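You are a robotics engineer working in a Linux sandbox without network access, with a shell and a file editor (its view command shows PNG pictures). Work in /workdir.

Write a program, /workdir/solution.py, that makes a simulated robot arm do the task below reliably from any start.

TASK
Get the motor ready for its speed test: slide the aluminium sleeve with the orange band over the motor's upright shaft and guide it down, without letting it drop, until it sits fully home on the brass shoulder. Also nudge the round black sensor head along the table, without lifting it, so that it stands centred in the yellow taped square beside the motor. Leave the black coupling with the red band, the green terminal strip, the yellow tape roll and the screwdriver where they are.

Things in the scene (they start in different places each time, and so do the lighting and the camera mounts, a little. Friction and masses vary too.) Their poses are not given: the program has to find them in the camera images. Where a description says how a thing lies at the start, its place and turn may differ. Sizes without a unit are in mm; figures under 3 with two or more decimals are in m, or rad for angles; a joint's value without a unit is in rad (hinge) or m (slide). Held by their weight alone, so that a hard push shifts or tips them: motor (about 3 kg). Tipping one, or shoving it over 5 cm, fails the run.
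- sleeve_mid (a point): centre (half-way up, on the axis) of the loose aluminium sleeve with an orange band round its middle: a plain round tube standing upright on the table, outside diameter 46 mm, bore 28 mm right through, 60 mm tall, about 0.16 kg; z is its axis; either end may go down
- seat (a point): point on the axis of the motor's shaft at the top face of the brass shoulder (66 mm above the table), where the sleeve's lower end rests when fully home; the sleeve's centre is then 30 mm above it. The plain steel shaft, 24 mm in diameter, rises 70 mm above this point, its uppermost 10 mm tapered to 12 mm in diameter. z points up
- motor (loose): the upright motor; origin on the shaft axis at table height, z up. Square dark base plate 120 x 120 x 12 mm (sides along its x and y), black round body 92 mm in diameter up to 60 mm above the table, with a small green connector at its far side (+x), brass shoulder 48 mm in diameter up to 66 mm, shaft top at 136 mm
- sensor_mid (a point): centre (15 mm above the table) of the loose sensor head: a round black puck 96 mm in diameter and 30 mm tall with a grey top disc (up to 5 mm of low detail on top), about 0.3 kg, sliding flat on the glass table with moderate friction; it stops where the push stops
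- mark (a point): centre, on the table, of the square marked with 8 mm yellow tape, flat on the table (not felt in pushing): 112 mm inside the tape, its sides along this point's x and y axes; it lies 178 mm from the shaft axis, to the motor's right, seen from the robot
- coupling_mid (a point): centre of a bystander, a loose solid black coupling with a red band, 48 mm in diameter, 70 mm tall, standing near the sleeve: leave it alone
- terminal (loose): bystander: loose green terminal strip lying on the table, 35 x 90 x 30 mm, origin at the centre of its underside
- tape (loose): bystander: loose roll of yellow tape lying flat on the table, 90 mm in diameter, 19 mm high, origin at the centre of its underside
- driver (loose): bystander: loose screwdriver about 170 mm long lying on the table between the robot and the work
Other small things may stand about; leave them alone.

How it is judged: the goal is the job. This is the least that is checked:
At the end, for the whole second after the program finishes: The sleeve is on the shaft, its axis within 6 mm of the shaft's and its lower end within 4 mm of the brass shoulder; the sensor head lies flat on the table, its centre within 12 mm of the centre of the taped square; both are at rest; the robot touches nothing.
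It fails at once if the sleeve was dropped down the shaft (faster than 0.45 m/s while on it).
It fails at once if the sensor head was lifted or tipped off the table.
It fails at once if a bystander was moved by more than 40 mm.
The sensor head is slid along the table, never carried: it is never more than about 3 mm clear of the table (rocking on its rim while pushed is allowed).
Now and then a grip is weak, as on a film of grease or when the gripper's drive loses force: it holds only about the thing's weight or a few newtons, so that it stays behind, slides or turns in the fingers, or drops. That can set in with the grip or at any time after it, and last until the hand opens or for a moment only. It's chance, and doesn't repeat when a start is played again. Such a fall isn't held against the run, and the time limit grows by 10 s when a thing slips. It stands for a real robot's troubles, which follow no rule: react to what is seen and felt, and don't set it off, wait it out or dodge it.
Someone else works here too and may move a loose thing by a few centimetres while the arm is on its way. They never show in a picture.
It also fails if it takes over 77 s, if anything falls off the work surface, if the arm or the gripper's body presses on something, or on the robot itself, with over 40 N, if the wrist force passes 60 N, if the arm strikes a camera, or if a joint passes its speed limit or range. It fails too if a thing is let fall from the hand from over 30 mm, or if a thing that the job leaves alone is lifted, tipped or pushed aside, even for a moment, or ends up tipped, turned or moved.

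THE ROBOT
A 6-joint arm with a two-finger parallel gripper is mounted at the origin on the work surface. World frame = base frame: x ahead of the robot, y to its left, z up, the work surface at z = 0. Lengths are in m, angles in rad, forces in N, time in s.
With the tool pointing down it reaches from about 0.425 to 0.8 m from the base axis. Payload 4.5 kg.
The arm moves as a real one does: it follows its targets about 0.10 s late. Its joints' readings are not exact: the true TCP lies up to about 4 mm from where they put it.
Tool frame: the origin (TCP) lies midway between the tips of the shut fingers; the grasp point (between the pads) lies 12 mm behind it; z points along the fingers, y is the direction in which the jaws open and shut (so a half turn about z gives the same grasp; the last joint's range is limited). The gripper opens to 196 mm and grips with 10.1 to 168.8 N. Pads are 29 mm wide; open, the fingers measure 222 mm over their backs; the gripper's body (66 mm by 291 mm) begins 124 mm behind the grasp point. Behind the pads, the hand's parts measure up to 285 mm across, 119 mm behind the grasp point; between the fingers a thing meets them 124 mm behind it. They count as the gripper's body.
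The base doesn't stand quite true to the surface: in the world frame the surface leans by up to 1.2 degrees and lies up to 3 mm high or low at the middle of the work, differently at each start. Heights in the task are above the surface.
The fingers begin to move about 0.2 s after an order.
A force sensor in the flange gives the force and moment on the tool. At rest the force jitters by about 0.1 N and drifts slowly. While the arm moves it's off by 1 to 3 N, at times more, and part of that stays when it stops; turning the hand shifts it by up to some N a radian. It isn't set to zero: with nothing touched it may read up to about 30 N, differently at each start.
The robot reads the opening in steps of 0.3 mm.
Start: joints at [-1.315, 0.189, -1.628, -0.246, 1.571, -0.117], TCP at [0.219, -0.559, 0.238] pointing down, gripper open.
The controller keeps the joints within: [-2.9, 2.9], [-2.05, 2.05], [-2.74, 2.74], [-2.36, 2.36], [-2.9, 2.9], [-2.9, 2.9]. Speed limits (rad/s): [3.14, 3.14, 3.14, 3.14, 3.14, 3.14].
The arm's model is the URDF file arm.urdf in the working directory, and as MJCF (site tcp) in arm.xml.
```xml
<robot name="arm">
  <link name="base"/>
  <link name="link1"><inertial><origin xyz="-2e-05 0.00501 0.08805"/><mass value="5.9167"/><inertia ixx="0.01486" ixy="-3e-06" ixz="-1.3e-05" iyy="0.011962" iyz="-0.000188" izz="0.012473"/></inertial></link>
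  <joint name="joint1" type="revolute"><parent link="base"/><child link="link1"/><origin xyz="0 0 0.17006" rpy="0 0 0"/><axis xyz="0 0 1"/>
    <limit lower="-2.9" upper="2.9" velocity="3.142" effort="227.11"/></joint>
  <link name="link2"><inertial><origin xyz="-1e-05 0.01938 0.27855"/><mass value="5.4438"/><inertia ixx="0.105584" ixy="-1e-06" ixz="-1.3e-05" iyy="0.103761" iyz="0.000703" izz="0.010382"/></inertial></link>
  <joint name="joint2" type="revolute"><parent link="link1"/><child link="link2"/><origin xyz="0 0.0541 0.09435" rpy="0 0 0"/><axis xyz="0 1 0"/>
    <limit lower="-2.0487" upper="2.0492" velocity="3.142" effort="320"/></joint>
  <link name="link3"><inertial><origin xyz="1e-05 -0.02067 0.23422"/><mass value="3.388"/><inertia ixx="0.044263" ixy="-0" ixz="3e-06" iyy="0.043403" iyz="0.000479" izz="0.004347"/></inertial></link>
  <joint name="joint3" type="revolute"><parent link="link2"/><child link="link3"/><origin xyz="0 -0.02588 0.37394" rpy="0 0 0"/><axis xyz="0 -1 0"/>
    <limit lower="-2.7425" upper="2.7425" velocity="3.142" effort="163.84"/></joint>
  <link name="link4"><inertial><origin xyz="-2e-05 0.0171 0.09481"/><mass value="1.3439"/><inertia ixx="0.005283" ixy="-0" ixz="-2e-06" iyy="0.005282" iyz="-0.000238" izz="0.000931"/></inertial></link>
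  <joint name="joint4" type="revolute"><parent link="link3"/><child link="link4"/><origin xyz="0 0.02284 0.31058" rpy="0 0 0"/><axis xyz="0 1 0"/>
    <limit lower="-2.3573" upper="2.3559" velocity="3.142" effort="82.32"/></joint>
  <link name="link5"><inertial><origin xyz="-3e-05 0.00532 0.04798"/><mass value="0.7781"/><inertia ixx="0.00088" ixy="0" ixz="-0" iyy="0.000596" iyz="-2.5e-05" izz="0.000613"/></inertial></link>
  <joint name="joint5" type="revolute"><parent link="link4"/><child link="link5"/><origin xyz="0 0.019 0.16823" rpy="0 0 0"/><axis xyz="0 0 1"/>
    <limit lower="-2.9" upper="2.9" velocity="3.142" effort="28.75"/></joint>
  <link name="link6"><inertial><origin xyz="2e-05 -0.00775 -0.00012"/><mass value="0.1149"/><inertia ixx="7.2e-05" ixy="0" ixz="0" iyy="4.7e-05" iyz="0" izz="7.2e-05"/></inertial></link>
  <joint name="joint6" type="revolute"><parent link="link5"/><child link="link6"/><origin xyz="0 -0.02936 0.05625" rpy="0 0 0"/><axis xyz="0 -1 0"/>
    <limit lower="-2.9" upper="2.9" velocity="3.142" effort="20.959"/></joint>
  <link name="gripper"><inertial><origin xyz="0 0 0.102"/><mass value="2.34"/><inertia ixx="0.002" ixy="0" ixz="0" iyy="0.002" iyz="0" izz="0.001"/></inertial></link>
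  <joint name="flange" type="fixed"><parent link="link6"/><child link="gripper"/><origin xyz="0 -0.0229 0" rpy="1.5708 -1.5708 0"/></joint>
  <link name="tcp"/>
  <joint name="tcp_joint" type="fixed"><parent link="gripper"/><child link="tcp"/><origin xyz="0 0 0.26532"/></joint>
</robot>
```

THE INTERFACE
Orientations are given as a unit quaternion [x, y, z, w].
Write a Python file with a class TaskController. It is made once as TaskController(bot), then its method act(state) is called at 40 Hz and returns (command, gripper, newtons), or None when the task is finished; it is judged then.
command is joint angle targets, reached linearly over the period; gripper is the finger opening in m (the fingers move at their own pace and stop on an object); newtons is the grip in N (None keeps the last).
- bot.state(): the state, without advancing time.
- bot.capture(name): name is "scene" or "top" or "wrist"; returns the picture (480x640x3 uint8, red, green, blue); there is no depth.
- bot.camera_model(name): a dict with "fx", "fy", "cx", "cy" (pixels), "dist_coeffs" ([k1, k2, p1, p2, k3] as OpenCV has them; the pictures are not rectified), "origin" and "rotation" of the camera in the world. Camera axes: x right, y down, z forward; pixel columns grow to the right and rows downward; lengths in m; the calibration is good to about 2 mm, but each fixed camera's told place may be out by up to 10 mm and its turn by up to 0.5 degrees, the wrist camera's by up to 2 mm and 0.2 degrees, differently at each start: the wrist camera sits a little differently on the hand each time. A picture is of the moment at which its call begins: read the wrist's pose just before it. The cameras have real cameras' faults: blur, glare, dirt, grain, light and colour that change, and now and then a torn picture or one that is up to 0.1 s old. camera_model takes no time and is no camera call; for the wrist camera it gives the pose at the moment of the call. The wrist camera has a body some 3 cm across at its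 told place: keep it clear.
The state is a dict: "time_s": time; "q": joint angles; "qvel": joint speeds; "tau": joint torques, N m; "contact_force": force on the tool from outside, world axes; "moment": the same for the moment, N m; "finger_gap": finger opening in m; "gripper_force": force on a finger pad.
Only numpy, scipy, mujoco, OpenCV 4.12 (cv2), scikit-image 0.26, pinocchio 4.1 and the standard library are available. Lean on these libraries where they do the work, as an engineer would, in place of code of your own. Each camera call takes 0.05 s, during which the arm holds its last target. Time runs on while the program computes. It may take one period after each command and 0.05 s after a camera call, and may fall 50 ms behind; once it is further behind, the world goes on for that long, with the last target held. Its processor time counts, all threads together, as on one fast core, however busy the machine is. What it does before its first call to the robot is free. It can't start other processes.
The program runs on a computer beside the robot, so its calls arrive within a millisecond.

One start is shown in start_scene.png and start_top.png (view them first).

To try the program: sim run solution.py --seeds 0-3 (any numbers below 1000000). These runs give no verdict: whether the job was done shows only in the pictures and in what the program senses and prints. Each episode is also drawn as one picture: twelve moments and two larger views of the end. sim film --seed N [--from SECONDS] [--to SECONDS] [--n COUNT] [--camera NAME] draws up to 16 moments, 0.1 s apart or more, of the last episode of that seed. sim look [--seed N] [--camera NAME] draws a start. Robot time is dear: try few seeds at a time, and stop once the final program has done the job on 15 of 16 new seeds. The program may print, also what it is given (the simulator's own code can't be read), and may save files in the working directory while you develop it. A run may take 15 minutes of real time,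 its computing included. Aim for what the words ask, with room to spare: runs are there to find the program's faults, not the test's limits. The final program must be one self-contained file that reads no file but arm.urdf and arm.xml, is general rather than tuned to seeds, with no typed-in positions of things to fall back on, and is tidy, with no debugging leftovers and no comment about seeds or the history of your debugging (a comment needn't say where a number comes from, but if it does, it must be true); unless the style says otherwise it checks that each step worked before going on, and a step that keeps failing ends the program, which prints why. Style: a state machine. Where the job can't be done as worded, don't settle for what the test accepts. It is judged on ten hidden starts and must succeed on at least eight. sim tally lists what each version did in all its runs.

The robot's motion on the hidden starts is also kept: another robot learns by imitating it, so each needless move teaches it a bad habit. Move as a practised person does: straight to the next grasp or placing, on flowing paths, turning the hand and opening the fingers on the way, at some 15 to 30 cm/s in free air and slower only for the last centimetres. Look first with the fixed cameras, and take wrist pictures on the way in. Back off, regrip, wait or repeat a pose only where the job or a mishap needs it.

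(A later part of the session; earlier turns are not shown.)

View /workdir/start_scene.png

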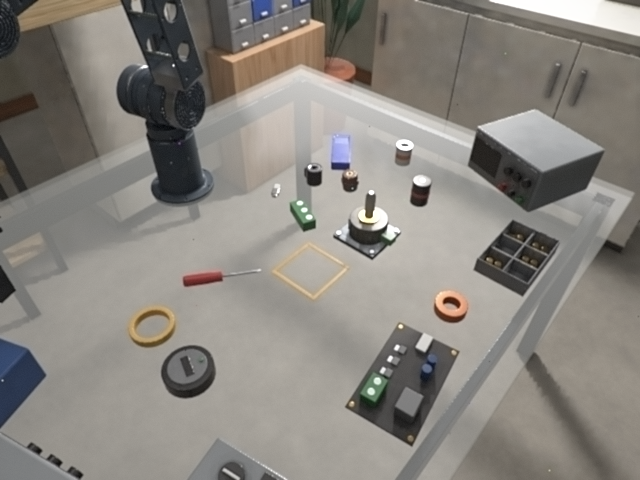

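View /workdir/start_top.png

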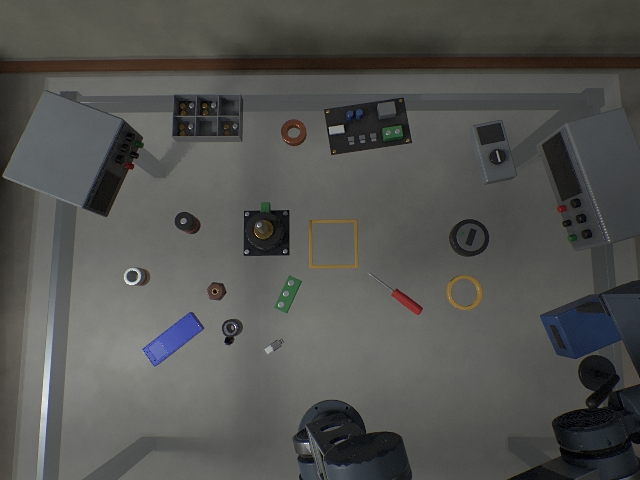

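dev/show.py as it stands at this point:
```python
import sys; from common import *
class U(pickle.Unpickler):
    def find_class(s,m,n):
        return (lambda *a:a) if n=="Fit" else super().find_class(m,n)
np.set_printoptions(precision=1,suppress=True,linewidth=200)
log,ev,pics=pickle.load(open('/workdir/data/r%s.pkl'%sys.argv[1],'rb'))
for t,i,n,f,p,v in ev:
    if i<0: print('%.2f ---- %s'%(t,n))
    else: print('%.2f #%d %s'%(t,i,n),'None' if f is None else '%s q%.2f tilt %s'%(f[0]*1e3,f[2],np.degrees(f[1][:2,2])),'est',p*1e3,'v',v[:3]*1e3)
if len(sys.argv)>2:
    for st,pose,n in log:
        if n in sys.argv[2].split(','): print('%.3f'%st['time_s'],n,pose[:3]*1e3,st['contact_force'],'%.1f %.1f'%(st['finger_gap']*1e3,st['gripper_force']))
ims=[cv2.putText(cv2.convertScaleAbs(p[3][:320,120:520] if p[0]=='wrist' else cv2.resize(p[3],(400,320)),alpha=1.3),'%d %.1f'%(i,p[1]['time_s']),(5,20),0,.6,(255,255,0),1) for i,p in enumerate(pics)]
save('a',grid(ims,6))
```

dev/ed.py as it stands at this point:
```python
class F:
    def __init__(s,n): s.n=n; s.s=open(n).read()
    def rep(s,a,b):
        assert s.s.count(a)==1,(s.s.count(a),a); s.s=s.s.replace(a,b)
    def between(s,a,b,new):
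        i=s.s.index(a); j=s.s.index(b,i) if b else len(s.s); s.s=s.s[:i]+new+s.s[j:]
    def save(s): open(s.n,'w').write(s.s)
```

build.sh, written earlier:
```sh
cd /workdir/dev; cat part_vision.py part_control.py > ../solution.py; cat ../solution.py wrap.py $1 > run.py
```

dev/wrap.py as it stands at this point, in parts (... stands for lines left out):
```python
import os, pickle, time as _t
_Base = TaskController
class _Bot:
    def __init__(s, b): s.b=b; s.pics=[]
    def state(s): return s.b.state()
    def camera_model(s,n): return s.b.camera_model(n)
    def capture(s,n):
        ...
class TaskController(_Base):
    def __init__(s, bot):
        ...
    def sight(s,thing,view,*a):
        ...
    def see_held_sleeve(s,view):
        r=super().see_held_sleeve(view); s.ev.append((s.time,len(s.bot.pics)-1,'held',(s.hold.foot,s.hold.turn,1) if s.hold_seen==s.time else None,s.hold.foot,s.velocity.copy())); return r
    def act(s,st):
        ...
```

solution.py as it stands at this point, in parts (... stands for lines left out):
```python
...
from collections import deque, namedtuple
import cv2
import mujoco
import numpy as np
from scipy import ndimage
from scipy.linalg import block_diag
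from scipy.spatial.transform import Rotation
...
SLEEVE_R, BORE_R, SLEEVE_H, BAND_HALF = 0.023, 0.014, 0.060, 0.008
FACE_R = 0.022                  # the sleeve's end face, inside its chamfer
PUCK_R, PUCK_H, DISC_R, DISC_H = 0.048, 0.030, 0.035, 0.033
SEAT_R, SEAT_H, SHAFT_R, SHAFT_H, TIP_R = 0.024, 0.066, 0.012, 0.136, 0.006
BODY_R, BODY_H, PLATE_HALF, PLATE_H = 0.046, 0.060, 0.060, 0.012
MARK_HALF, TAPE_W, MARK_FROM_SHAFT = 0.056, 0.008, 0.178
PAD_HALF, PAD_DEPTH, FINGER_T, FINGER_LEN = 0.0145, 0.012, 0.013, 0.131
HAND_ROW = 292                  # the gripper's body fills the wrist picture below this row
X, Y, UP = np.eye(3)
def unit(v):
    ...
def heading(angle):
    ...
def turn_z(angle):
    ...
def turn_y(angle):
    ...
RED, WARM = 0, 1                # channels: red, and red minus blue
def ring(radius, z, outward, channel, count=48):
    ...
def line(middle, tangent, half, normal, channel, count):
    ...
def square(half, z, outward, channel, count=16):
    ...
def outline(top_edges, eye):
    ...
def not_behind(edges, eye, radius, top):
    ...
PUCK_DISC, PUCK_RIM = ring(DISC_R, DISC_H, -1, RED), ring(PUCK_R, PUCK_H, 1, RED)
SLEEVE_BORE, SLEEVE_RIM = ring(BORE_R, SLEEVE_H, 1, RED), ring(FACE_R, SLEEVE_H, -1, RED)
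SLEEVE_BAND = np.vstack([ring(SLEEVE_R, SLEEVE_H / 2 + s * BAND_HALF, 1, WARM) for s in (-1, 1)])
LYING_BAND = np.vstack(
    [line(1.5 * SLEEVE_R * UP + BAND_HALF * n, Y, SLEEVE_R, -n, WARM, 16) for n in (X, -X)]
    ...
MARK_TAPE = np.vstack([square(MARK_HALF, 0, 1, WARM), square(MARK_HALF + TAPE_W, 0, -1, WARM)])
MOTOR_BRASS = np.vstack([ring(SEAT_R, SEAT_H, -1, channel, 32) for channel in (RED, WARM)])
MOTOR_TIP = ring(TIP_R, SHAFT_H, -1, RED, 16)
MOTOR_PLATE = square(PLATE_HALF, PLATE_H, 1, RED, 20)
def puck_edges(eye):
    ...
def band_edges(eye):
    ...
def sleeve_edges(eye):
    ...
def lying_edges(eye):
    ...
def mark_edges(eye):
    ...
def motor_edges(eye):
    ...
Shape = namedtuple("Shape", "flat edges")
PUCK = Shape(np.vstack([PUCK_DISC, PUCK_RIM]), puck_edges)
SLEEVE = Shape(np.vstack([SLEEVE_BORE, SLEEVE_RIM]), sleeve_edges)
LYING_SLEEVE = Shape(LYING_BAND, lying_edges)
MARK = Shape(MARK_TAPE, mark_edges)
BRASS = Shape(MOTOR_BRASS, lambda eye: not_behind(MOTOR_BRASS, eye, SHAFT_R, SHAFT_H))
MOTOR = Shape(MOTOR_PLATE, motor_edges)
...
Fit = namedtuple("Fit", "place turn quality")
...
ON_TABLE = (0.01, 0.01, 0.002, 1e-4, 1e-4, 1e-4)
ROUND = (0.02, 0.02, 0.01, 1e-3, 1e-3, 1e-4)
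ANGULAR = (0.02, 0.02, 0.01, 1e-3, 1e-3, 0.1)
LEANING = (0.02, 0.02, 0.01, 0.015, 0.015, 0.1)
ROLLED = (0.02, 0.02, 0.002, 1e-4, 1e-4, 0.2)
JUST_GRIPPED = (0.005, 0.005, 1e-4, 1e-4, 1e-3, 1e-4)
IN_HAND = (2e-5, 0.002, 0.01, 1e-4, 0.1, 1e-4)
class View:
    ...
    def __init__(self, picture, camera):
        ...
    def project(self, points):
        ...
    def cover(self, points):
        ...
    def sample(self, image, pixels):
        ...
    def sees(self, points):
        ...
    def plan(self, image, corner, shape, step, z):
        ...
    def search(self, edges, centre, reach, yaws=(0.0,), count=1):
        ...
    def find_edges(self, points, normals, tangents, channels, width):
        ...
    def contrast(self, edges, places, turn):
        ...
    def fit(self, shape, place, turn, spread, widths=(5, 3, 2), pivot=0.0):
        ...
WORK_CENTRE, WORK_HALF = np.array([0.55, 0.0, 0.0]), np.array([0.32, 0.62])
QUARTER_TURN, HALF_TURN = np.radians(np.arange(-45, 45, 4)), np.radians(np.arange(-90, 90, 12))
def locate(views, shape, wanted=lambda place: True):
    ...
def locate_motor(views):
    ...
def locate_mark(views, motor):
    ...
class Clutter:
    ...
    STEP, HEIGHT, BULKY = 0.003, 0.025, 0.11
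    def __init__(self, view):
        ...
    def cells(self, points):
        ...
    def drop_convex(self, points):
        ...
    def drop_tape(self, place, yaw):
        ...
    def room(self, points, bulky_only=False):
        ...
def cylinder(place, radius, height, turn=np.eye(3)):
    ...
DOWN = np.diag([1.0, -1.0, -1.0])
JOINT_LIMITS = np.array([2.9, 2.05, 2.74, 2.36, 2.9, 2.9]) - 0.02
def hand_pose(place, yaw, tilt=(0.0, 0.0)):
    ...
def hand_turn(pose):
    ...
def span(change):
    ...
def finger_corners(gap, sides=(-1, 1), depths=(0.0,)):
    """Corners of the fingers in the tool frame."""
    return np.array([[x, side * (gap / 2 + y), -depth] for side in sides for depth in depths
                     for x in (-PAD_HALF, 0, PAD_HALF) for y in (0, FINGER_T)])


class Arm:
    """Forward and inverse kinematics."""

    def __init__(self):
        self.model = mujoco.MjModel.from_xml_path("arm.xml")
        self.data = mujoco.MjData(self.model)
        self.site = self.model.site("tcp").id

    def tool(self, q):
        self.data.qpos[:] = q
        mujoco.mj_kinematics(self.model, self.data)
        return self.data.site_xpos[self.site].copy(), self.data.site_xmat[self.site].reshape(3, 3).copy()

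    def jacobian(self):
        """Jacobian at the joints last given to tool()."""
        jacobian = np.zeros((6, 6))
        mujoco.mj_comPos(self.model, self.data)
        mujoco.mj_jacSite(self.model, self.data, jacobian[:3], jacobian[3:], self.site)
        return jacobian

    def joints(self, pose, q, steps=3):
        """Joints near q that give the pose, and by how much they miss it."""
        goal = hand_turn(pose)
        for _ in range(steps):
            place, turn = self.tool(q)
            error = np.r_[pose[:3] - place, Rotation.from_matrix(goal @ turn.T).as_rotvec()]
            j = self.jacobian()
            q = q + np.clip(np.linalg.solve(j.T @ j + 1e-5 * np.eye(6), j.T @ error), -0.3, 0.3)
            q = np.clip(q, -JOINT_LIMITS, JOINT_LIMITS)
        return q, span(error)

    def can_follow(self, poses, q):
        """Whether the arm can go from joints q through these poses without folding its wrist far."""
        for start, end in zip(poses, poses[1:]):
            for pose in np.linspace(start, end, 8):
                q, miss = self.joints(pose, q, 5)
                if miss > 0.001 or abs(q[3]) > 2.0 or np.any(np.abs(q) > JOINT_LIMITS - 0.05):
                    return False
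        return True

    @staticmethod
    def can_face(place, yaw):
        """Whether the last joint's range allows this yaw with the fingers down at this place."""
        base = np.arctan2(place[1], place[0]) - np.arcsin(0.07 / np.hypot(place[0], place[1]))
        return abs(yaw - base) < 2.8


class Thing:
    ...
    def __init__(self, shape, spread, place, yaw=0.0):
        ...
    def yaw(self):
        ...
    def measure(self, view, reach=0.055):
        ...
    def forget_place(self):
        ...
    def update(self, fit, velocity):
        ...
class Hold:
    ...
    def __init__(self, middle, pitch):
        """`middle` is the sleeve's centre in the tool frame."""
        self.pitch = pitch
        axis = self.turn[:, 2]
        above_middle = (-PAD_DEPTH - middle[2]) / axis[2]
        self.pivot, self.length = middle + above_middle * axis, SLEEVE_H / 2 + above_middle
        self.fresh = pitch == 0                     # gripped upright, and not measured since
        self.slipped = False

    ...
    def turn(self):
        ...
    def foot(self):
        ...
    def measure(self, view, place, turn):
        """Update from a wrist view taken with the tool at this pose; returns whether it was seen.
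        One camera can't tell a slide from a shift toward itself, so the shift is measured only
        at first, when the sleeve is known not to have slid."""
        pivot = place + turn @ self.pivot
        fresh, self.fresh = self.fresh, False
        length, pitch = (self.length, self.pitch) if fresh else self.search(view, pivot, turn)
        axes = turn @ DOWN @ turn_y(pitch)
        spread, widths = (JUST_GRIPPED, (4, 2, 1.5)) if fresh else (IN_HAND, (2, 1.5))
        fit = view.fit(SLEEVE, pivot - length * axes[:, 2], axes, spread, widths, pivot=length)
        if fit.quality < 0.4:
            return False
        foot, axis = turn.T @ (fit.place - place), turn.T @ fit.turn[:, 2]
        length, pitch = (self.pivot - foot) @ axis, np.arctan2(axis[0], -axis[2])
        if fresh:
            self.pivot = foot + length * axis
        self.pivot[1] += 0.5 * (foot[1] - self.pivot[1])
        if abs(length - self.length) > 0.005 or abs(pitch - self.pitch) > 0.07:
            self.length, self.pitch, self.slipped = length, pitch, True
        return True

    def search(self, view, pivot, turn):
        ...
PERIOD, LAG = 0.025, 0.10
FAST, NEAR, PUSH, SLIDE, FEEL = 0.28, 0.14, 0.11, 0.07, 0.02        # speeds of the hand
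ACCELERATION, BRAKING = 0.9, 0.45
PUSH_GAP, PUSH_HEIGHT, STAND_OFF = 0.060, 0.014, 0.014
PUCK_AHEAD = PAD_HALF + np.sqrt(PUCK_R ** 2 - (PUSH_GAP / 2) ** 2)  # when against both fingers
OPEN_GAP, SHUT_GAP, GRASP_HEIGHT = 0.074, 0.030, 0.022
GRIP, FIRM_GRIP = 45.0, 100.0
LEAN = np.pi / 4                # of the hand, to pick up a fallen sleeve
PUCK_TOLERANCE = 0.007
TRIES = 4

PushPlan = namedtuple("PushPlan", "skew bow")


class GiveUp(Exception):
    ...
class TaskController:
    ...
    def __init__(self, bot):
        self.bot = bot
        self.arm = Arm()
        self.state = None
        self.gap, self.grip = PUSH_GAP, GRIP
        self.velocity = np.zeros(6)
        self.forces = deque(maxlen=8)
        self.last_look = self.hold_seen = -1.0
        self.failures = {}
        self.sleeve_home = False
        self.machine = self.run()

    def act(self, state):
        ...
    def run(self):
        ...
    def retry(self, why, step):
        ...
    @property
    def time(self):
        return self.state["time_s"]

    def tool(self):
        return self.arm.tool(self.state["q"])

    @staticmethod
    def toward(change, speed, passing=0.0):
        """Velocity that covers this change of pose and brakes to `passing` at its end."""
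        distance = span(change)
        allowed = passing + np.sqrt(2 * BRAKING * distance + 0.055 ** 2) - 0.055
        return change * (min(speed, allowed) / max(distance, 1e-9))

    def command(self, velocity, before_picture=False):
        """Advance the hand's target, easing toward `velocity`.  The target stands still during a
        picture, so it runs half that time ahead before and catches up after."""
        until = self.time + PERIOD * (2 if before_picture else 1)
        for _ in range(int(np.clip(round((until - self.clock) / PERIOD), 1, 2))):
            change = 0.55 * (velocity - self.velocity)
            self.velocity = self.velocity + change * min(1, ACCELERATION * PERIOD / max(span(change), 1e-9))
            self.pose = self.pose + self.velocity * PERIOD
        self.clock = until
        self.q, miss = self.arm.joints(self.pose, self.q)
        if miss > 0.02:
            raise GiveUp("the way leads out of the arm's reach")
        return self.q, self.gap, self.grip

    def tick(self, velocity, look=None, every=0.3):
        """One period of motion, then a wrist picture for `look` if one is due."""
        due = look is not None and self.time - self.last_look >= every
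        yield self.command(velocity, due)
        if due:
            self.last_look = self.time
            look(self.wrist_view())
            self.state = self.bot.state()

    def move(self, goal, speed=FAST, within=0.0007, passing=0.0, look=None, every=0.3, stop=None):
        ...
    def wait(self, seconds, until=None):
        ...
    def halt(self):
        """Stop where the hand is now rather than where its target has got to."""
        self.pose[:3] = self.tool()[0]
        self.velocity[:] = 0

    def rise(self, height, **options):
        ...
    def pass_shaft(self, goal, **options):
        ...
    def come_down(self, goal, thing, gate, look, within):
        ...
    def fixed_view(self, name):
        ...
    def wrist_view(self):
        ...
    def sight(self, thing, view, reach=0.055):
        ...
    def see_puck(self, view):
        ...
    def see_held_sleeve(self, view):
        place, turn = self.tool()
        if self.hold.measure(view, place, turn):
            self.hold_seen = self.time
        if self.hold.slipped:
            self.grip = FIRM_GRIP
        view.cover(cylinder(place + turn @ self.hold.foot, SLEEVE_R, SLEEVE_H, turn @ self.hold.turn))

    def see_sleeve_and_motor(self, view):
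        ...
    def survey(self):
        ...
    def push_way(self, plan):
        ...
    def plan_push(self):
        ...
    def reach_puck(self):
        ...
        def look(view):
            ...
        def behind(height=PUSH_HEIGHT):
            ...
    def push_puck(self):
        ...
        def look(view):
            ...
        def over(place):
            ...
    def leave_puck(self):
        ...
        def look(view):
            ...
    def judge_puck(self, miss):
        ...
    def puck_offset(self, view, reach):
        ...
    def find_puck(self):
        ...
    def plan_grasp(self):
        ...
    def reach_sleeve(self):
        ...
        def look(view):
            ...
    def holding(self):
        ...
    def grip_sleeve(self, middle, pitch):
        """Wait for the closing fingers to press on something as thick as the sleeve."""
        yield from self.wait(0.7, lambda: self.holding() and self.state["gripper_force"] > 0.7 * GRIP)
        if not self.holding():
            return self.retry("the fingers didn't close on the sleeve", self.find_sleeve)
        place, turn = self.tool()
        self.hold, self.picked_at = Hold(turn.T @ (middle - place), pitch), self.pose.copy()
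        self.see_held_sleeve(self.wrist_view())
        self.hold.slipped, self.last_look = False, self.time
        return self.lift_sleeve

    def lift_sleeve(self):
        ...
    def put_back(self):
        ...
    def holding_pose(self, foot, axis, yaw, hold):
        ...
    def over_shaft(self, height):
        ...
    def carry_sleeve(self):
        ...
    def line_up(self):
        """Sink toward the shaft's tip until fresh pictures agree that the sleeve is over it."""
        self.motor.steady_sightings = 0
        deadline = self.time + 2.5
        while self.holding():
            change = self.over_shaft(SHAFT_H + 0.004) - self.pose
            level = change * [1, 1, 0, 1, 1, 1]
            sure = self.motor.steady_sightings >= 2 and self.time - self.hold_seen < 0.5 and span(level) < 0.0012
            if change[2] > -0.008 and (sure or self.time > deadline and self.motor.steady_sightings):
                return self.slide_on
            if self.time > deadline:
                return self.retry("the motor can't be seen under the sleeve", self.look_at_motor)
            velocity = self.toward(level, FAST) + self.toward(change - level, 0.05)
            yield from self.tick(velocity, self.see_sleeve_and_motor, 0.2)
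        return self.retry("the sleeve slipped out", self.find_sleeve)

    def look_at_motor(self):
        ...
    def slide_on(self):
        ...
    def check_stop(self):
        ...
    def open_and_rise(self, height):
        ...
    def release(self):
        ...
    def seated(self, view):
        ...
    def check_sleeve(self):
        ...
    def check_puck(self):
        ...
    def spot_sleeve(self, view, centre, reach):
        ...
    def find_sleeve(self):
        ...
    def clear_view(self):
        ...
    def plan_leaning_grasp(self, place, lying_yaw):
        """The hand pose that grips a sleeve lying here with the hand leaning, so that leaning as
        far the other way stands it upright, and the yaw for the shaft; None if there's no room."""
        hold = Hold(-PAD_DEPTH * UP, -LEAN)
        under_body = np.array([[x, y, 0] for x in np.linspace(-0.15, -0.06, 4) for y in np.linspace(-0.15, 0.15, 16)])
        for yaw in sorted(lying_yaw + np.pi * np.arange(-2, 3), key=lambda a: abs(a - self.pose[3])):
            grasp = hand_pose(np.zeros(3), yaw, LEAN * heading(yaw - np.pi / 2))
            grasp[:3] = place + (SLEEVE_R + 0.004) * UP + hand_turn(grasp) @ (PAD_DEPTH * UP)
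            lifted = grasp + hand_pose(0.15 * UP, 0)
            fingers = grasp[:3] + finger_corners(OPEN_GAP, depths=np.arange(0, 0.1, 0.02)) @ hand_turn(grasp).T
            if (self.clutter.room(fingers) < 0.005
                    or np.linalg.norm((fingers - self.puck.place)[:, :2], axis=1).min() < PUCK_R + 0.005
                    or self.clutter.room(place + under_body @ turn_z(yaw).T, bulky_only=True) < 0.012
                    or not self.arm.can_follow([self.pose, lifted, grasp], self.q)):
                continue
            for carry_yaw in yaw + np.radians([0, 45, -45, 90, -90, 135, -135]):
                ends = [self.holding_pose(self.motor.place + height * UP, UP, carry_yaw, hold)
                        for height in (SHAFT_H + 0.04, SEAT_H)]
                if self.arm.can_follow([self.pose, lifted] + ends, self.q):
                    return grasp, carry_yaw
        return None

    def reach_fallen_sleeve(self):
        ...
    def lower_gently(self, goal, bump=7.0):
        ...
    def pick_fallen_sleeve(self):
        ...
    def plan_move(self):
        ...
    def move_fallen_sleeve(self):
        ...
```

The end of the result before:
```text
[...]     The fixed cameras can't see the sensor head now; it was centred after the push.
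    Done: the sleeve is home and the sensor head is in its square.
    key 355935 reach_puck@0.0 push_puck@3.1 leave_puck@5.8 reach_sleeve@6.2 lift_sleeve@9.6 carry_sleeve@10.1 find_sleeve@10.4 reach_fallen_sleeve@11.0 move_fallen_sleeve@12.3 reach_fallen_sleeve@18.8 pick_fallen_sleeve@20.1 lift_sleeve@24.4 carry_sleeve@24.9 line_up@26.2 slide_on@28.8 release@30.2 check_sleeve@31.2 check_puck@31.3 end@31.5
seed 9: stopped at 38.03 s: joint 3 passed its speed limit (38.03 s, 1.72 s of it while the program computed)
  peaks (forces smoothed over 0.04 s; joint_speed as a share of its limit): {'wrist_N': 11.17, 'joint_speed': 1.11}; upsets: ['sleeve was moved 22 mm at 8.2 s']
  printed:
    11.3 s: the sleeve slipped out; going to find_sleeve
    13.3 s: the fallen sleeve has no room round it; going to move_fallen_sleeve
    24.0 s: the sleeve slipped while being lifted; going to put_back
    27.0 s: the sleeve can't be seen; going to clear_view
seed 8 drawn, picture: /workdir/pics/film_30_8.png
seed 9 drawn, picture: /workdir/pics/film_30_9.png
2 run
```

```bash
cd /workdir/dev; python show.py 355935 slide_on| sed -n '/lift_sleeve/,$p' | cut -c1-150;python plot.py 355935 >/dev/null; cp ../pics/a.png ../pics/b.png; python show.py 355935 >/dev/null; cd ..; sim film --seed 9 --from 19 --to 38 --n 16
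```

View /workdir/pics/a.png

View /workdir/pics/film_30_8.png

```text
9.63 ---- lift_sleeve
9.88 #22 held [-0.3  0.3 22.8] q1.00 tilt [0. 0.] est [-0.3  0.3 22.8] v [ -0.    0.  224.9]
10.11 ---- carry_sleeve
10.28 #23 held [-0.3  0.5 22.8] q1.00 tilt [0. 0.] est [-0.3  0.5 22.8] v [ -62.8 -130.6  173.3]
10.43 ---- find_sleeve
11.03 ---- reach_fallen_sleeve
11.47 #25 sleeve [670.4 289.6  -3.6] q1.00 tilt [-0. -0.] est [670.8 289.5  -3.6] v [183.9 -13.8 -17.4]
11.79 #26 sleeve [670.1 290.   -3.8] q1.00 tilt [-0. -0.] est [670.3 289.8  -3.7] v [73.5 -3.7 -7.3]
12.07 #27 sleeve [672.2 290.2  -3.9] q1.00 tilt [-0. -0.] est [671.9 290.   -3.8] v [12.4 -0.1 -1.5]
12.34 #28 sleeve [669.9 290.   -4. ] q1.00 tilt [-0. -0.] est [670.6 290.   -3.9] v [ 2.2  0.2 -0.2]
12.34 ---- move_fallen_sleeve
18.84 ---- reach_fallen_sleeve
19.57 #29 sleeve [610.9 256.1  -4.2] q0.93 tilt [ 0. -0.] est [610.9 256.1  -4.1] v [ 30.6 -30.2 119.7]
19.84 #30 sleeve [611.3 256.2  -4.4] q0.97 tilt [ 0. -0.] est [611.1 256.2  -4.4] v [ 30.6 -26.   39.8]
20.12 #31 sleeve [611.9 255.8  -4.6] q0.98 tilt [ 0. -0.] est [611.5 256.   -4.4] v [ 4.2 -3.2  4.6]
20.12 ---- pick_fallen_sleeve
24.42 #32 held [12.   0.1  8.1] q1.00 tilt [-39.2   0. ] est [12.   0.1  8.1] v [-0.  0. -0.]
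24.42 ---- lift_sleeve
24.64 #33 held [12.   0.1  8.1] q1.00 tilt [-39.2   0. ] est [12.   0.1  8.1] v [ -0.    0.  202.5]
24.89 #34 held [12.   0.1  8.1] q1.00 tilt [-39.2   0. ] est [12.   0.1  8.1] v [  0.   -0.  279.9]
24.89 ---- carry_sleeve
25.27 #35 held [12.   0.1  8.1] q1.00 tilt [-39.2   0. ] est [12.   0.1  8.1] v [-103.  -111.9   37.2]
25.64 #36 held [12.   0.2  8.1] q1.00 tilt [-39.2   0. ] est [12.   0.2  8.1] v [-103.8 -112.7   34.5]
25.92 #37 held [12.   0.3  8.1] q1.00 tilt [-39.2   0. ] est [12.   0.3  8.1] v [-104.8 -119.6   20.4]
25.92 #37 motor [489.2 110.1  -2.8] q0.84 tilt [1.  0.3] est [495.9 108.1  -2.9] v [-104.8 -119.6   20.4]
26.19 #38 held None est [12.   0.3  8.1] v [-52.7 -76.7 -18.7]
26.19 #38 motor [490.1 109.1  -2.1] q0.75 tilt [0.3 0.6] est [494.1 110.   -2.3] v [-52.7 -76.7 -18.7]
26.19 ---- line_up
26.44 #39 held None est [12.   0.3  8.1] v [-19.1 -10.1 -50. ]
26.44 #39 motor [492.  108.8  -1.1] q0.84 tilt [0.2 0.4] est [492.4 109.1  -1.8] v [-19.1 -10.1 -50. ]
26.69 #40 held None est [12.   0.3  8.1] v [ -5.4  -3.6 -43. ]
26.69 #40 motor [491.3 109.7  -2.1] q0.87 tilt [0.3 0.4] est [491.8 109.5  -1.8] v [ -5.4  -3.6 -43. ]
26.94 #41 held None est [12.   0.3  8.1] v [-0.7  0.7 -5.7]
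26.94 #41 motor [491.4 110.   -2. ] q0.89 tilt [0.3 0.3] est [491.6 109.8  -1.9] v [-0.7  0.7 -5.7]
27.19 #42 held None est [12.   0.3  8.1] v [-0.3 -0.3 -0.1]
27.19 #42 motor [491.2 110.1  -2.1] q0.88 tilt [0.3 0.3] est [491.4 109.9  -2. ] v [-0.3 -0.3 -0.1]
27.44 #43 held None est [12.   0.3  8.1] v [-0.   0.2 -0.1]
27.44 #43 motor [491.1 110.2  -2.2] q0.88 tilt [0.3 0.3] est [491.3 110.1  -2. ] v [-0.   0.2 -0.1]
27.69 #44 held None est [12.   0.3  8.1] v [-0.3  0.1 -0.1]
27.69 #44 motor [491.1 110.2  -2.3] q0.89 tilt [0.3 0.3] est [491.2 110.1  -2.1] v [-0.3  0.1 -0.1]
27.94 #45 held None est [12.   0.3  8.1] v [-0.1  0.2 -0.1]
27.94 #45 motor [491.1 110.2  -2.2] q0.88 tilt [0.3 0.3] est [491.1 110.2  -2.1] v [-0.1  0.2 -0.1]
28.19 #46 held None est [12.   0.3  8.1] v [ 0. -0. -0.]
28.19 #46 motor [491.2 110.1  -2.1] q0.88 tilt [0.3 0.3] est [491.2 110.1  -2.1] v [ 0. -0. -0.]
28.44 #47 held None est [12.   0.3  8.1] v [ 0.1  0.1 -0. ]
28.44 #47 motor [491.2 110.1  -2.1] q0.88 tilt [0.3 0.3] est [491.2 110.1  -2.1] v [ 0.1  0.1 -0. ]
28.69 #48 held None est [12.   0.3  8.1] v [-0. -0.  0.]
28.69 #48 motor [491.1 110.2  -2.3] q0.88 tilt [0.3 0.3] est [491.1 110.2  -2.2] v [-0. -0.  0.]
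28.77 ---- slide_on
30.17 ---- release
31.17 ---- check_sleeve
31.27 ---- check_puck
31.47 ---- end
28.767 slide_on [489.8 113.3 151.5] [ 2.  -0.4  1.8] 45.1 100.0
28.792 slide_on [489.8 113.3 150.6] [ 1.9 -0.6  2.2] 45.1 100.0
28.817 slide_on [489.8 113.3 149.6] [ 1.8 -0.3  1.6] 45.1 100.0
28.842 slide_on [489.8 113.3 148.5] [ 1.5 -0.2  3. ] 45.1 100.0
28.867 slide_on [489.8 113.3 147.4] [ 1.8 -0.3  2.5] 45.1 100.0
28.892 slide_on [489.8 113.3 146.3] [ 2.1 -0.9  2.7] 45.1 100.0
28.917 slide_on [489.8 113.3 145.2] [ 2.2 -0.8  2.5] 45.1 100.0
28.942 slide_on [489.8 113.3 144. ] [ 2.5 -0.6  2.7] 45.1 100.0
28.967 slide_on [489.8 113.3 142.9] [ 2.  -0.1  2.8] 45.1 100.0
28.992 slide_on [489.8 113.3 141.8] [ 2.1 -0.5  2.4] 45.1 100.0
29.017 slide_on [489.8 113.3 140.7] [ 2.3 -0.7  2.1] 45.1 100.0
29.042 slide_on [489.8 113.3 139.5] [ 2.4 -0.9  2.1] 45.1 100.0
29.067 slide_on [489.8 113.3 138.4] [ 1.8 -1.   1.9] 45.1 100.0
29.092 slide_on [489.8 113.3 137.3] [ 1.7 -0.4  1.5] 45.1 100.0
29.117 slide_on [489.8 113.2 136.2] [ 2.3 -1.6  2.9] 45.1 100.0
29.142 slide_on [489.8 113.2 135. ] [ 4.4 -4.4  5.5] 45.1 100.0
29.167 slide_on [489.8 113.2 133.9] [ 5.  -4.1  3.4] 45.1 100.0
29.192 slide_on [489.9 113.1 132.8] [ 5.  -3.7  3.2] 45.1 100.0
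29.217 slide_on [489.9 113.  131.7] [ 4.2 -3.4  2.8] 45.1 100.0
29.242 slide_on [490.  112.9 130.5] [ 4.6 -3.6  2.6] 45.1 100.0
29.267 slide_on [490.  112.8 129.1] [ 4.9 -3.   2.8] 45.1 100.0
29.292 slide_on [490.1 112.8 127.4] [ 4.8 -2.7  2.3] 45.1 100.0
29.317 slide_on [490.2 112.7 125.8] [ 4.9 -3.1  3. ] 45.1 100.0
29.342 slide_on [490.2 112.6 124. ] [ 5.3 -2.7  3.2] 45.1 100.0
29.367 slide_on [490.3 112.6 122.3] [ 5.  -3.6  2.6] 45.1 100.0
29.392 slide_on [490.4 112.5 120.5] [ 4.8 -3.7  3.1] 45.1 100.0
29.417 slide_on [490.4 112.4 118.8] [ 5.1 -3.3  2.9] 45.1 100.0
29.442 slide_on [490.5 112.3 117. ] [ 4.8 -3.3  3.1] 45.1 100.0
29.467 slide_on [490.5 112.3 115.3] [ 5.1 -3.1  2.8] 45.1 100.0
29.492 slide_on [490.6 112.2 113.5] [ 4.7 -3.5  2.7] 45.1 100.0
29.517 slide_on [490.7 112.1 111.8] [ 4.9 -3.3  2.5] 45.1 100.0
29.542 slide_on [490.7 112.  110. ] [ 5.  -2.9  2.5] 45.1 100.0
29.567 slide_on [490.8 112.  108.3] [ 5.1 -2.8  2.3] 45.1 100.0
29.592 slide_on [490.9 111.9 106.5] [ 4.9 -2.6  2.4] 45.1 100.0
29.617 slide_on [490.9 111.8 104.8] [ 4.5 -3.1  2.8] 45.1 100.0
29.642 slide_on [491.  111.8 103.1] [ 4.4 -3.2  2.3] 45.1 100.0
29.667 slide_on [491.  111.7 101.3] [ 3.9 -2.5  2.2] 45.1 100.0
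29.692 slide_on [491.1 111.7  99.6] [ 4.  -2.2  2.7] 45.1 100.0
29.717 slide_on [491.1 111.6  97.8] [ 3.8 -1.6  2.4] 45.1 100.0
29.742 slide_on [491.1 111.6  96.1] [ 4.  -1.8  2.1] 45.1 100.0
29.767 slide_on [491.1 111.6  94.3] [ 3.6 -1.7  1.6] 45.1 100.0
29.792 slide_on [491.1 111.6  92.6] [ 3.3 -1.8  2.3] 45.1 100.0
29.817 slide_on [491.1 111.5  90.8] [ 3.2 -2.4  2.4] 45.1 100.0
29.842 slide_on [491.1 111.5  89.2] [ 2.9 -2.1  2.3] 45.1 100.0
29.867 slide_on [491.2 111.5  87.8] [ 2.9 -2.4  2.5] 45.1 100.0
29.892 slide_on [491.2 111.4  86.5] [ 3.3 -2.5  2.5] 45.1 100.0
29.917 slide_on [491.2 111.4  85.3] [ 3.2 -1.5  1.8] 45.1 100.0
29.942 slide_on [491.2 111.4  84.4] [ 3.2 -1.6  1.9] 45.1 100.0
29.967 slide_on [491.2 111.4  83.5] [ 3.3 -2.   1.5] 45.1 100.0
29.992 slide_on [491.2 111.4  82.9] [ 3.5 -2.1  1.9] 45.1 100.0
30.017 slide_on [491.2 111.4  82.3] [ 3.4 -2.6  2.3] 45.1 100.0
30.042 slide_on [491.2 111.3  81.8] [ 3.4 -2.4  2.2] 45.1 100.0
30.067 slide_on [491.2 111.3  81.3] [ 3.2 -1.6  2.6] 45.1 100.0
30.092 slide_on [491.2 111.3  80.7] [ 3.  -1.6  2.4] 45.1 100.0
30.117 slide_on [491.2 111.3  80.2] [ 2.9 -1.2  2.3] 45.1 100.0
30.142 slide_on [491.2 111.3  79.7] [ 3.  -1.5  2.4] 45.1 100.0
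picture: /workdir/pics/part_0_9.png
```

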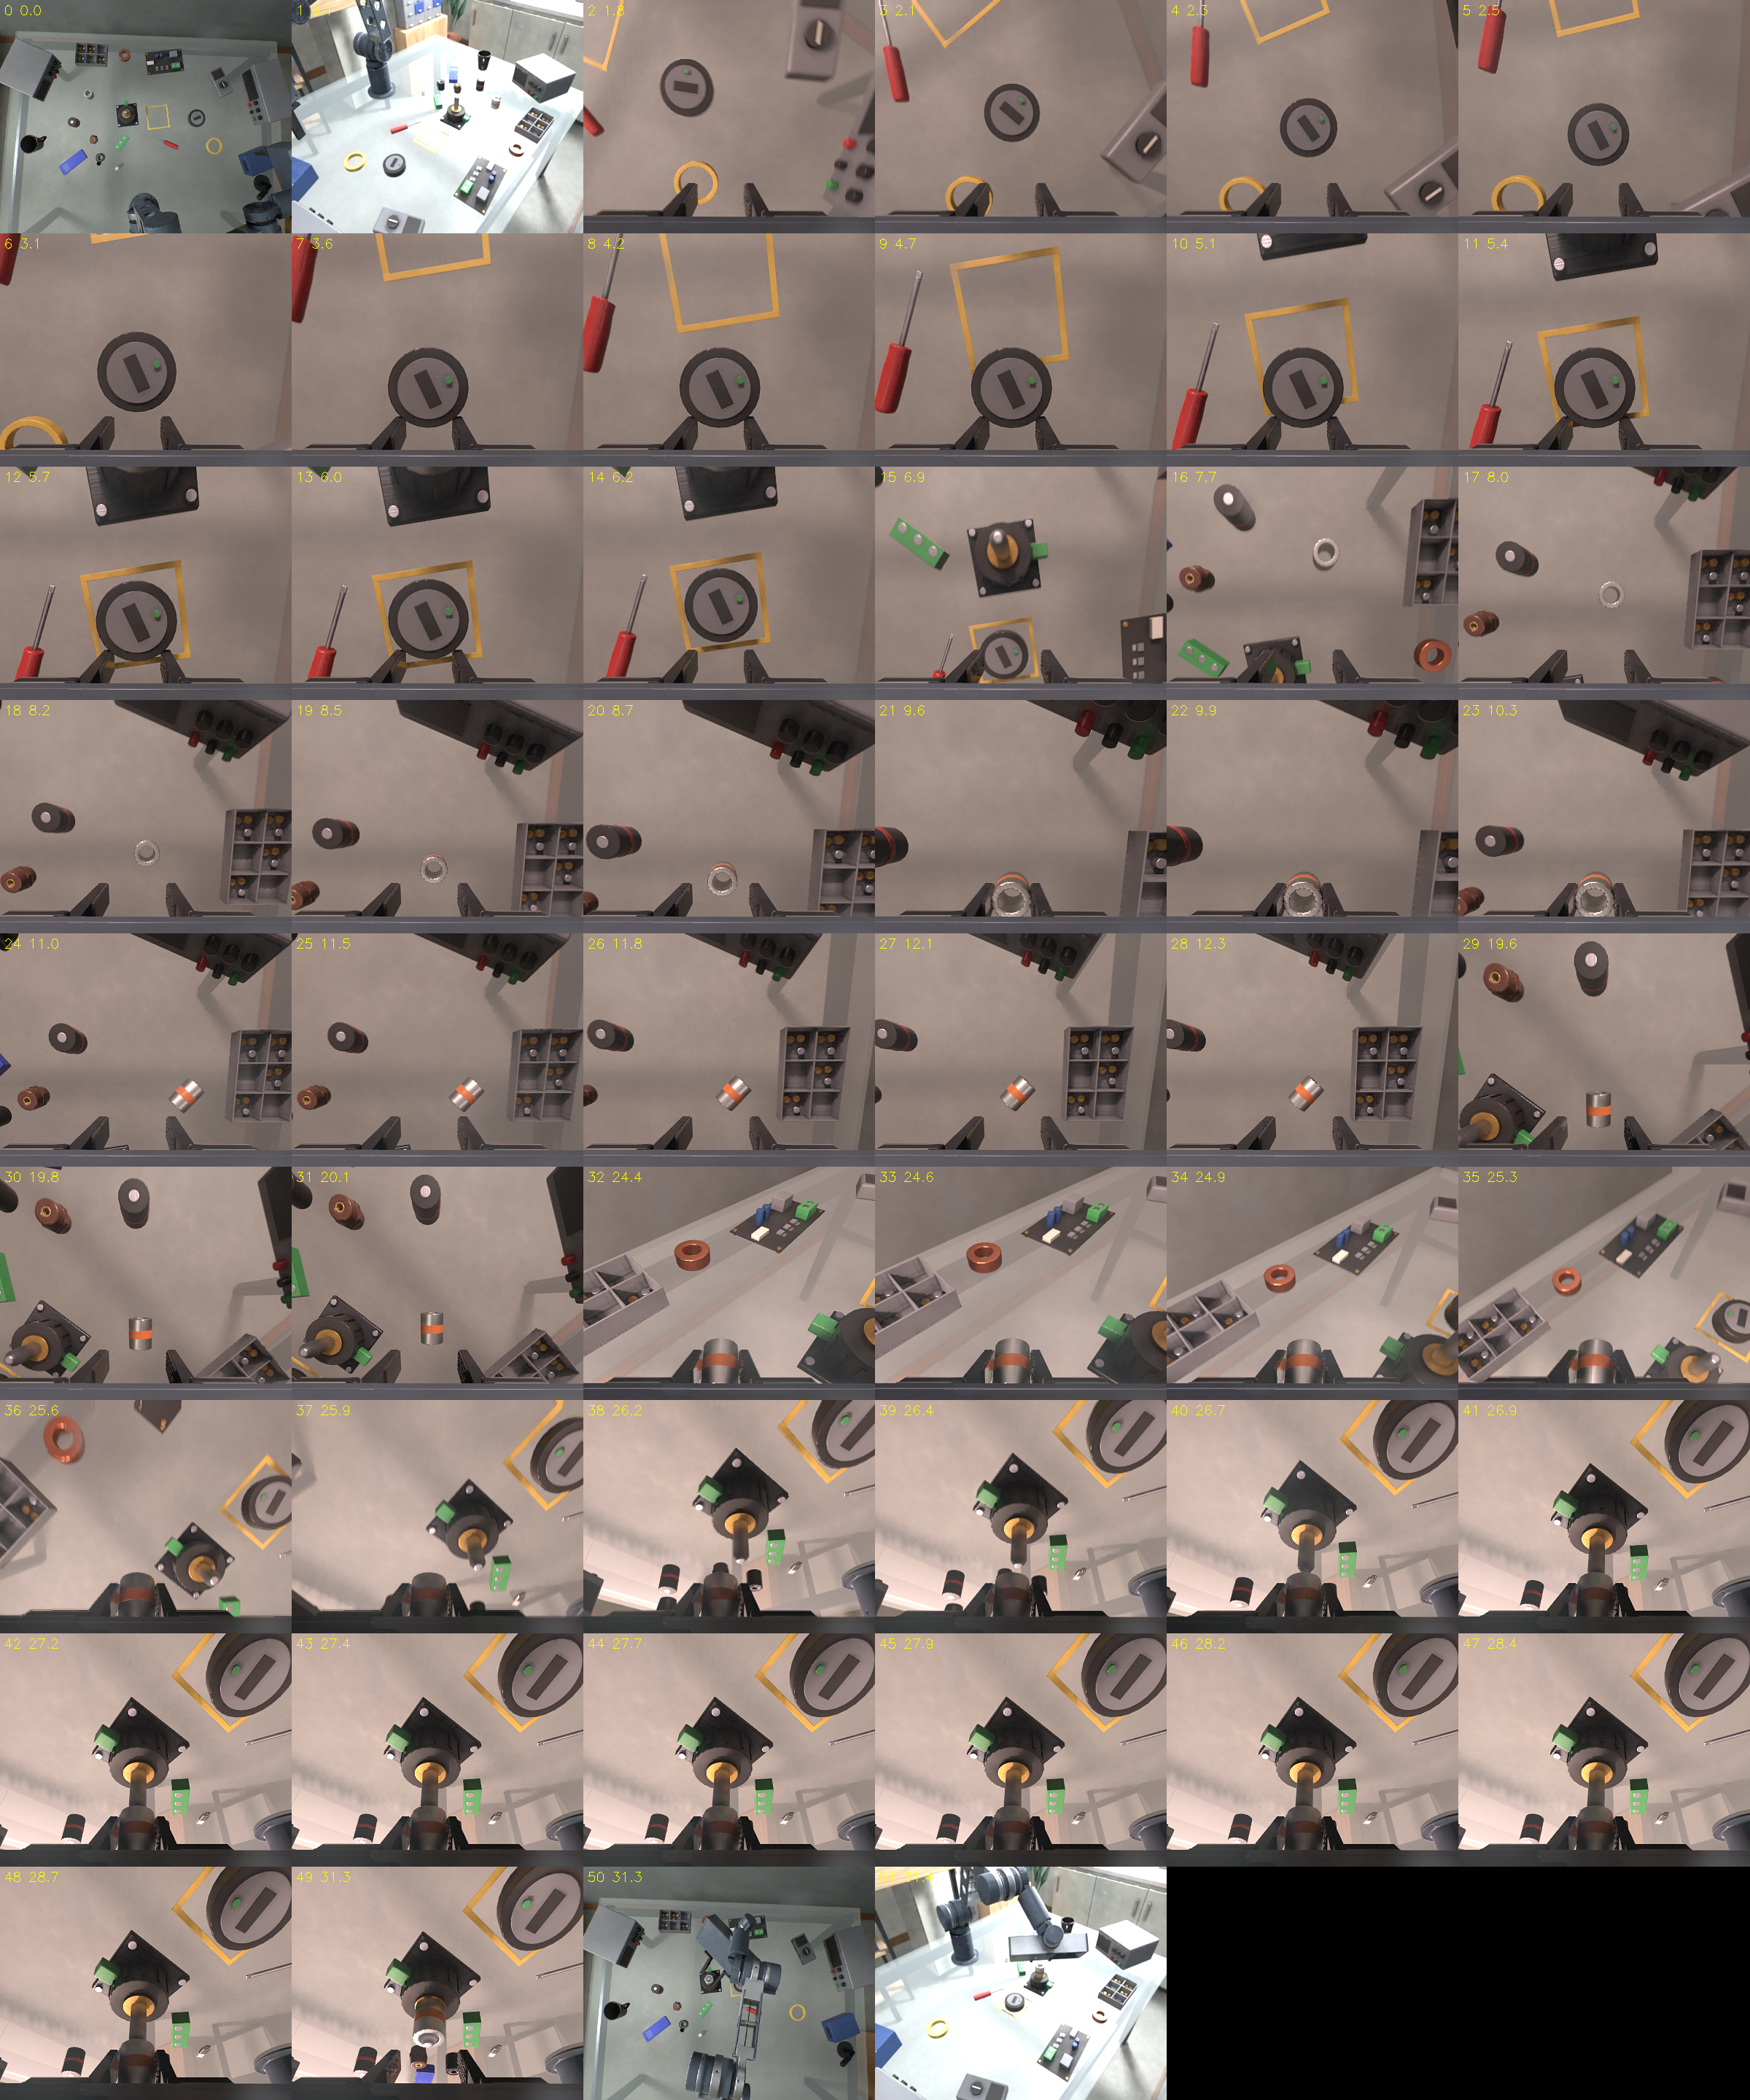

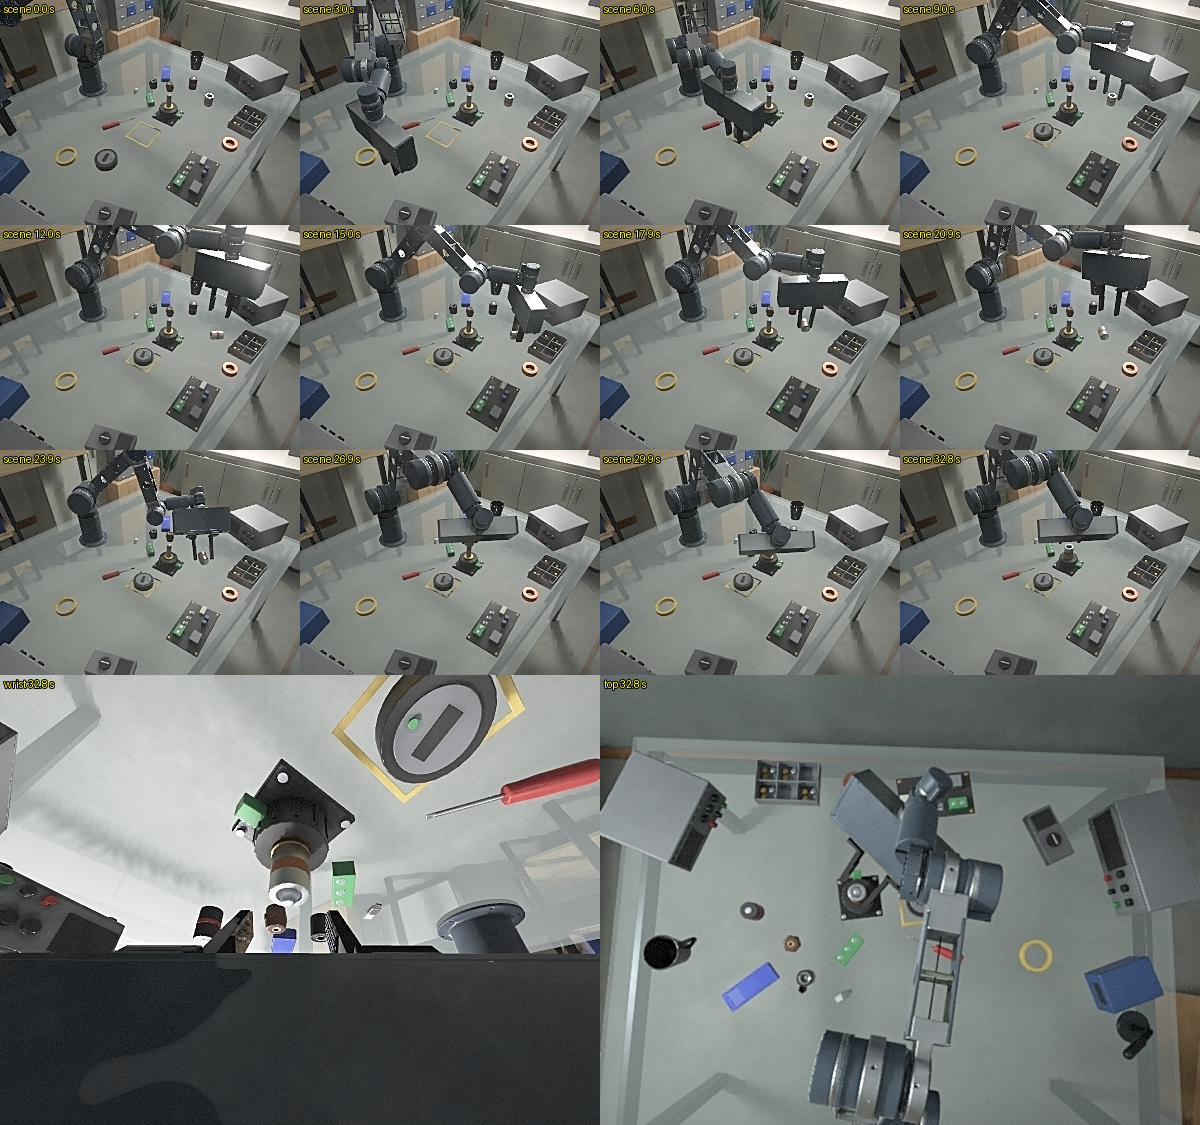

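View /workdir/pics/part_0_9.png

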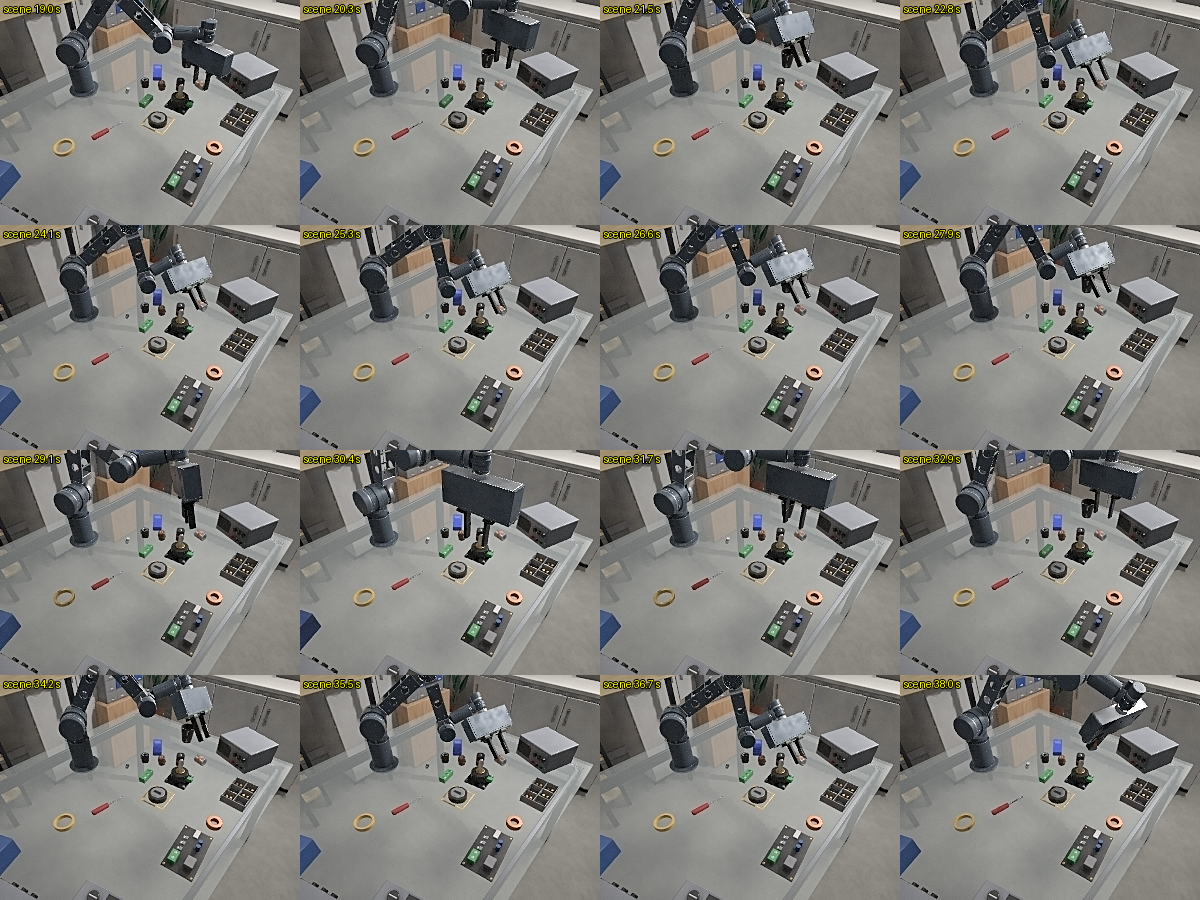

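```bash
cd /workdir/dev; python - <<'E'
from ed import F
c=F('part_control.py')
c.between("    def can_follow(","    @staticmethod\n    def can_face",'''    def can_follow(self, poses, q):
        """Whether the arm can go from joints q through these poses with its elbow bent, its wrist
        not folded far, and its forearm high above the things on the table."""
        for start, end in zip(poses, poses[1:]):
            for pose in np.linspace(start, end, 7)[1:]:
                q, miss = self.joints(pose, q, 5)
                awkward = q[2] > -0.5 or abs(q[3]) > 2.1 or self.data.body("link4").xpos[2] < 0.2
                if miss > 0.001 or awkward or np.any(np.abs(q) > JOINT_LIMITS - 0.05):
                    return False
        return True

''')
c.rep("- 0.02\n","- 0.02\nJOINT_SPEED = 2.0\n")
c.between("        until = self.time + PERIOD","    def tick(",'''        until = self.time + PERIOD * (2 if before_picture else 1)
        periods = int(np.clip(round((until - self.clock) / PERIOD), 1, 2))
        self.clock, step = until, np.zeros(6)
        for _ in range(periods):
            change = 0.55 * (velocity - self.velocity)
            self.velocity = self.velocity + change * min(1, ACCELERATION * PERIOD / max(span(change), 1e-9))
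            step += self.velocity * PERIOD
        q, miss = self.arm.joints(self.pose + step, self.q)
        if miss > 0.02:
            raise GiveUp("the way leads out of the arm's reach")
        share = min(1, JOINT_SPEED * PERIOD * periods / max(np.abs(q - self.q).max(), 1e-9))
        self.pose, self.velocity = self.pose + share * step, share * self.velocity
        self.q = self.q + share * (q - self.q)
        return self.q, self.gap, self.grip

''')
c.rep("""        self.pose[:3] = self.tool()[0]
""","""        self.pose[:3] = self.tool()[0]
        self.q = self.arm.joints(self.pose, self.q)[0]
""")
c.rep("""        self.fresh = pitch == 0                     # gripped upright, and not measured since
        self.slipped = False
""","""        self.fresh, self.slipped = True, False
""")
c.rep('''this pose; returns whether it was seen.
        One camera can't tell a slide from a shift toward itself, so the shift is measured only
        at first, when the sleeve is known not to have slid."""
''','''this pose.  One camera can't tell a
        slide from a shift toward itself, so the shift is measured only at first, when the sleeve
        is known not to have slid."""
        if self.pitch <= -LEAN:                     # the hand hides the sleeve's top
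            return
''')
c.rep("        if fit.quality < 0.4:\n            return False\n","        if fit.quality < 0.4:\n            return\n")
c.rep("length, pitch, True\n        return True\n","length, pitch, True\n")
c.rep("""        if self.hold.measure(view, place, turn):
            self.hold_seen = self.time
""","""        self.hold.measure(view, place, turn)
""")
c.rep("self.last_look = self.hold_seen = -1.0","self.last_look = -1.0")
c.rep("self.hold.slipped, self.last_look = False, self.time","self.last_look = self.time")
c.rep("""            sure = self.motor.steady_sightings >= 2 and self.time - self.hold_seen < 0.5 and span(level) < 0.0012
            if change[2] > -0.008 and (sure or self.time > deadline and self.motor.steady_sightings):
""","""            if self.motor.steady_sightings >= 2 and span(level) < 0.0012 and change[2] > -0.008:
""")
c.rep("LEAN = np.pi / 4                # of the hand, to pick up a fallen sleeve\n","")
c.rep("JOINT_SPEED = 2.0\n","JOINT_SPEED = 2.0\nLEAN = np.pi / 4                # of the hand, to pick up a fallen sleeve\n")
c.rep("np.radians([0, 45, -45, 90, -90, 135, -135])","np.radians([0, 30, -30, 60, -60, 90, -90, 135, -135])")
c.save()
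w=F('wrap.py'); w.rep(" if s.hold_seen==s.time else None",""); w.save()
E
sh build.sh i.py; cd ..; python - <<'E'
from solution import *
import time
t=TaskController(None); t.motor=Thing(MOTOR,LEANING,np.array([.56,.12,0])); t.puck=Thing(PUCK,ROUND,np.array([.56,-.06,0]))
class C:
    def room(s,*a,**k): return 1
t.clutter=C()
for r in (.45,.5,.55,.6,.65,.7,.75):
    p=r*heading(.6); s=''; t0=time.time()
    for a in range(0,180,15):
        t.pose=hand_pose(p+.17*UP,1.0); t.q=t.arm.joints(t.pose,np.array([.5,.2,-1.6,-.2,1.57,-.5]),30)[0]
        g=t.plan_leaning_grasp(p,.6+np.radians(a)); s+=' %10s'%('-' if g is None else '%d/%d'%(np.degrees(g[0][3]-.6),np.degrees(g[1]-g[0][3])))
    print(r,s,'%.2f'%((time.time()-t0)/12))
E
```

```text
0.45           -          -     -150/0     -135/0     -120/0       74/0       90/0      105/0    119/-29          -          -          - 0.01
0.5           -          -     -150/0     -135/0       59/0       74/0       90/0      105/0    119/-29    135/-29          -          - 0.01
0.55           -          -     -150/0     -135/0       59/0       74/0       90/0      105/0    119/-29    135/-29          -          - 0.01
0.6           -          -          -     -135/0       59/0       74/0       90/0      105/0    119/-29    135/-29          -          - 0.01
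0.65           -          -          -          -       59/0       74/0       90/0      105/0    119/-29          -          -          - 0.01
0.7           -          -          -          -       59/0       74/0       90/0      105/0          -          -          -          - 0.01
0.75           -          -          -          -       59/0       74/0       90/0      -74/0          -          -          -          - 0.01
```

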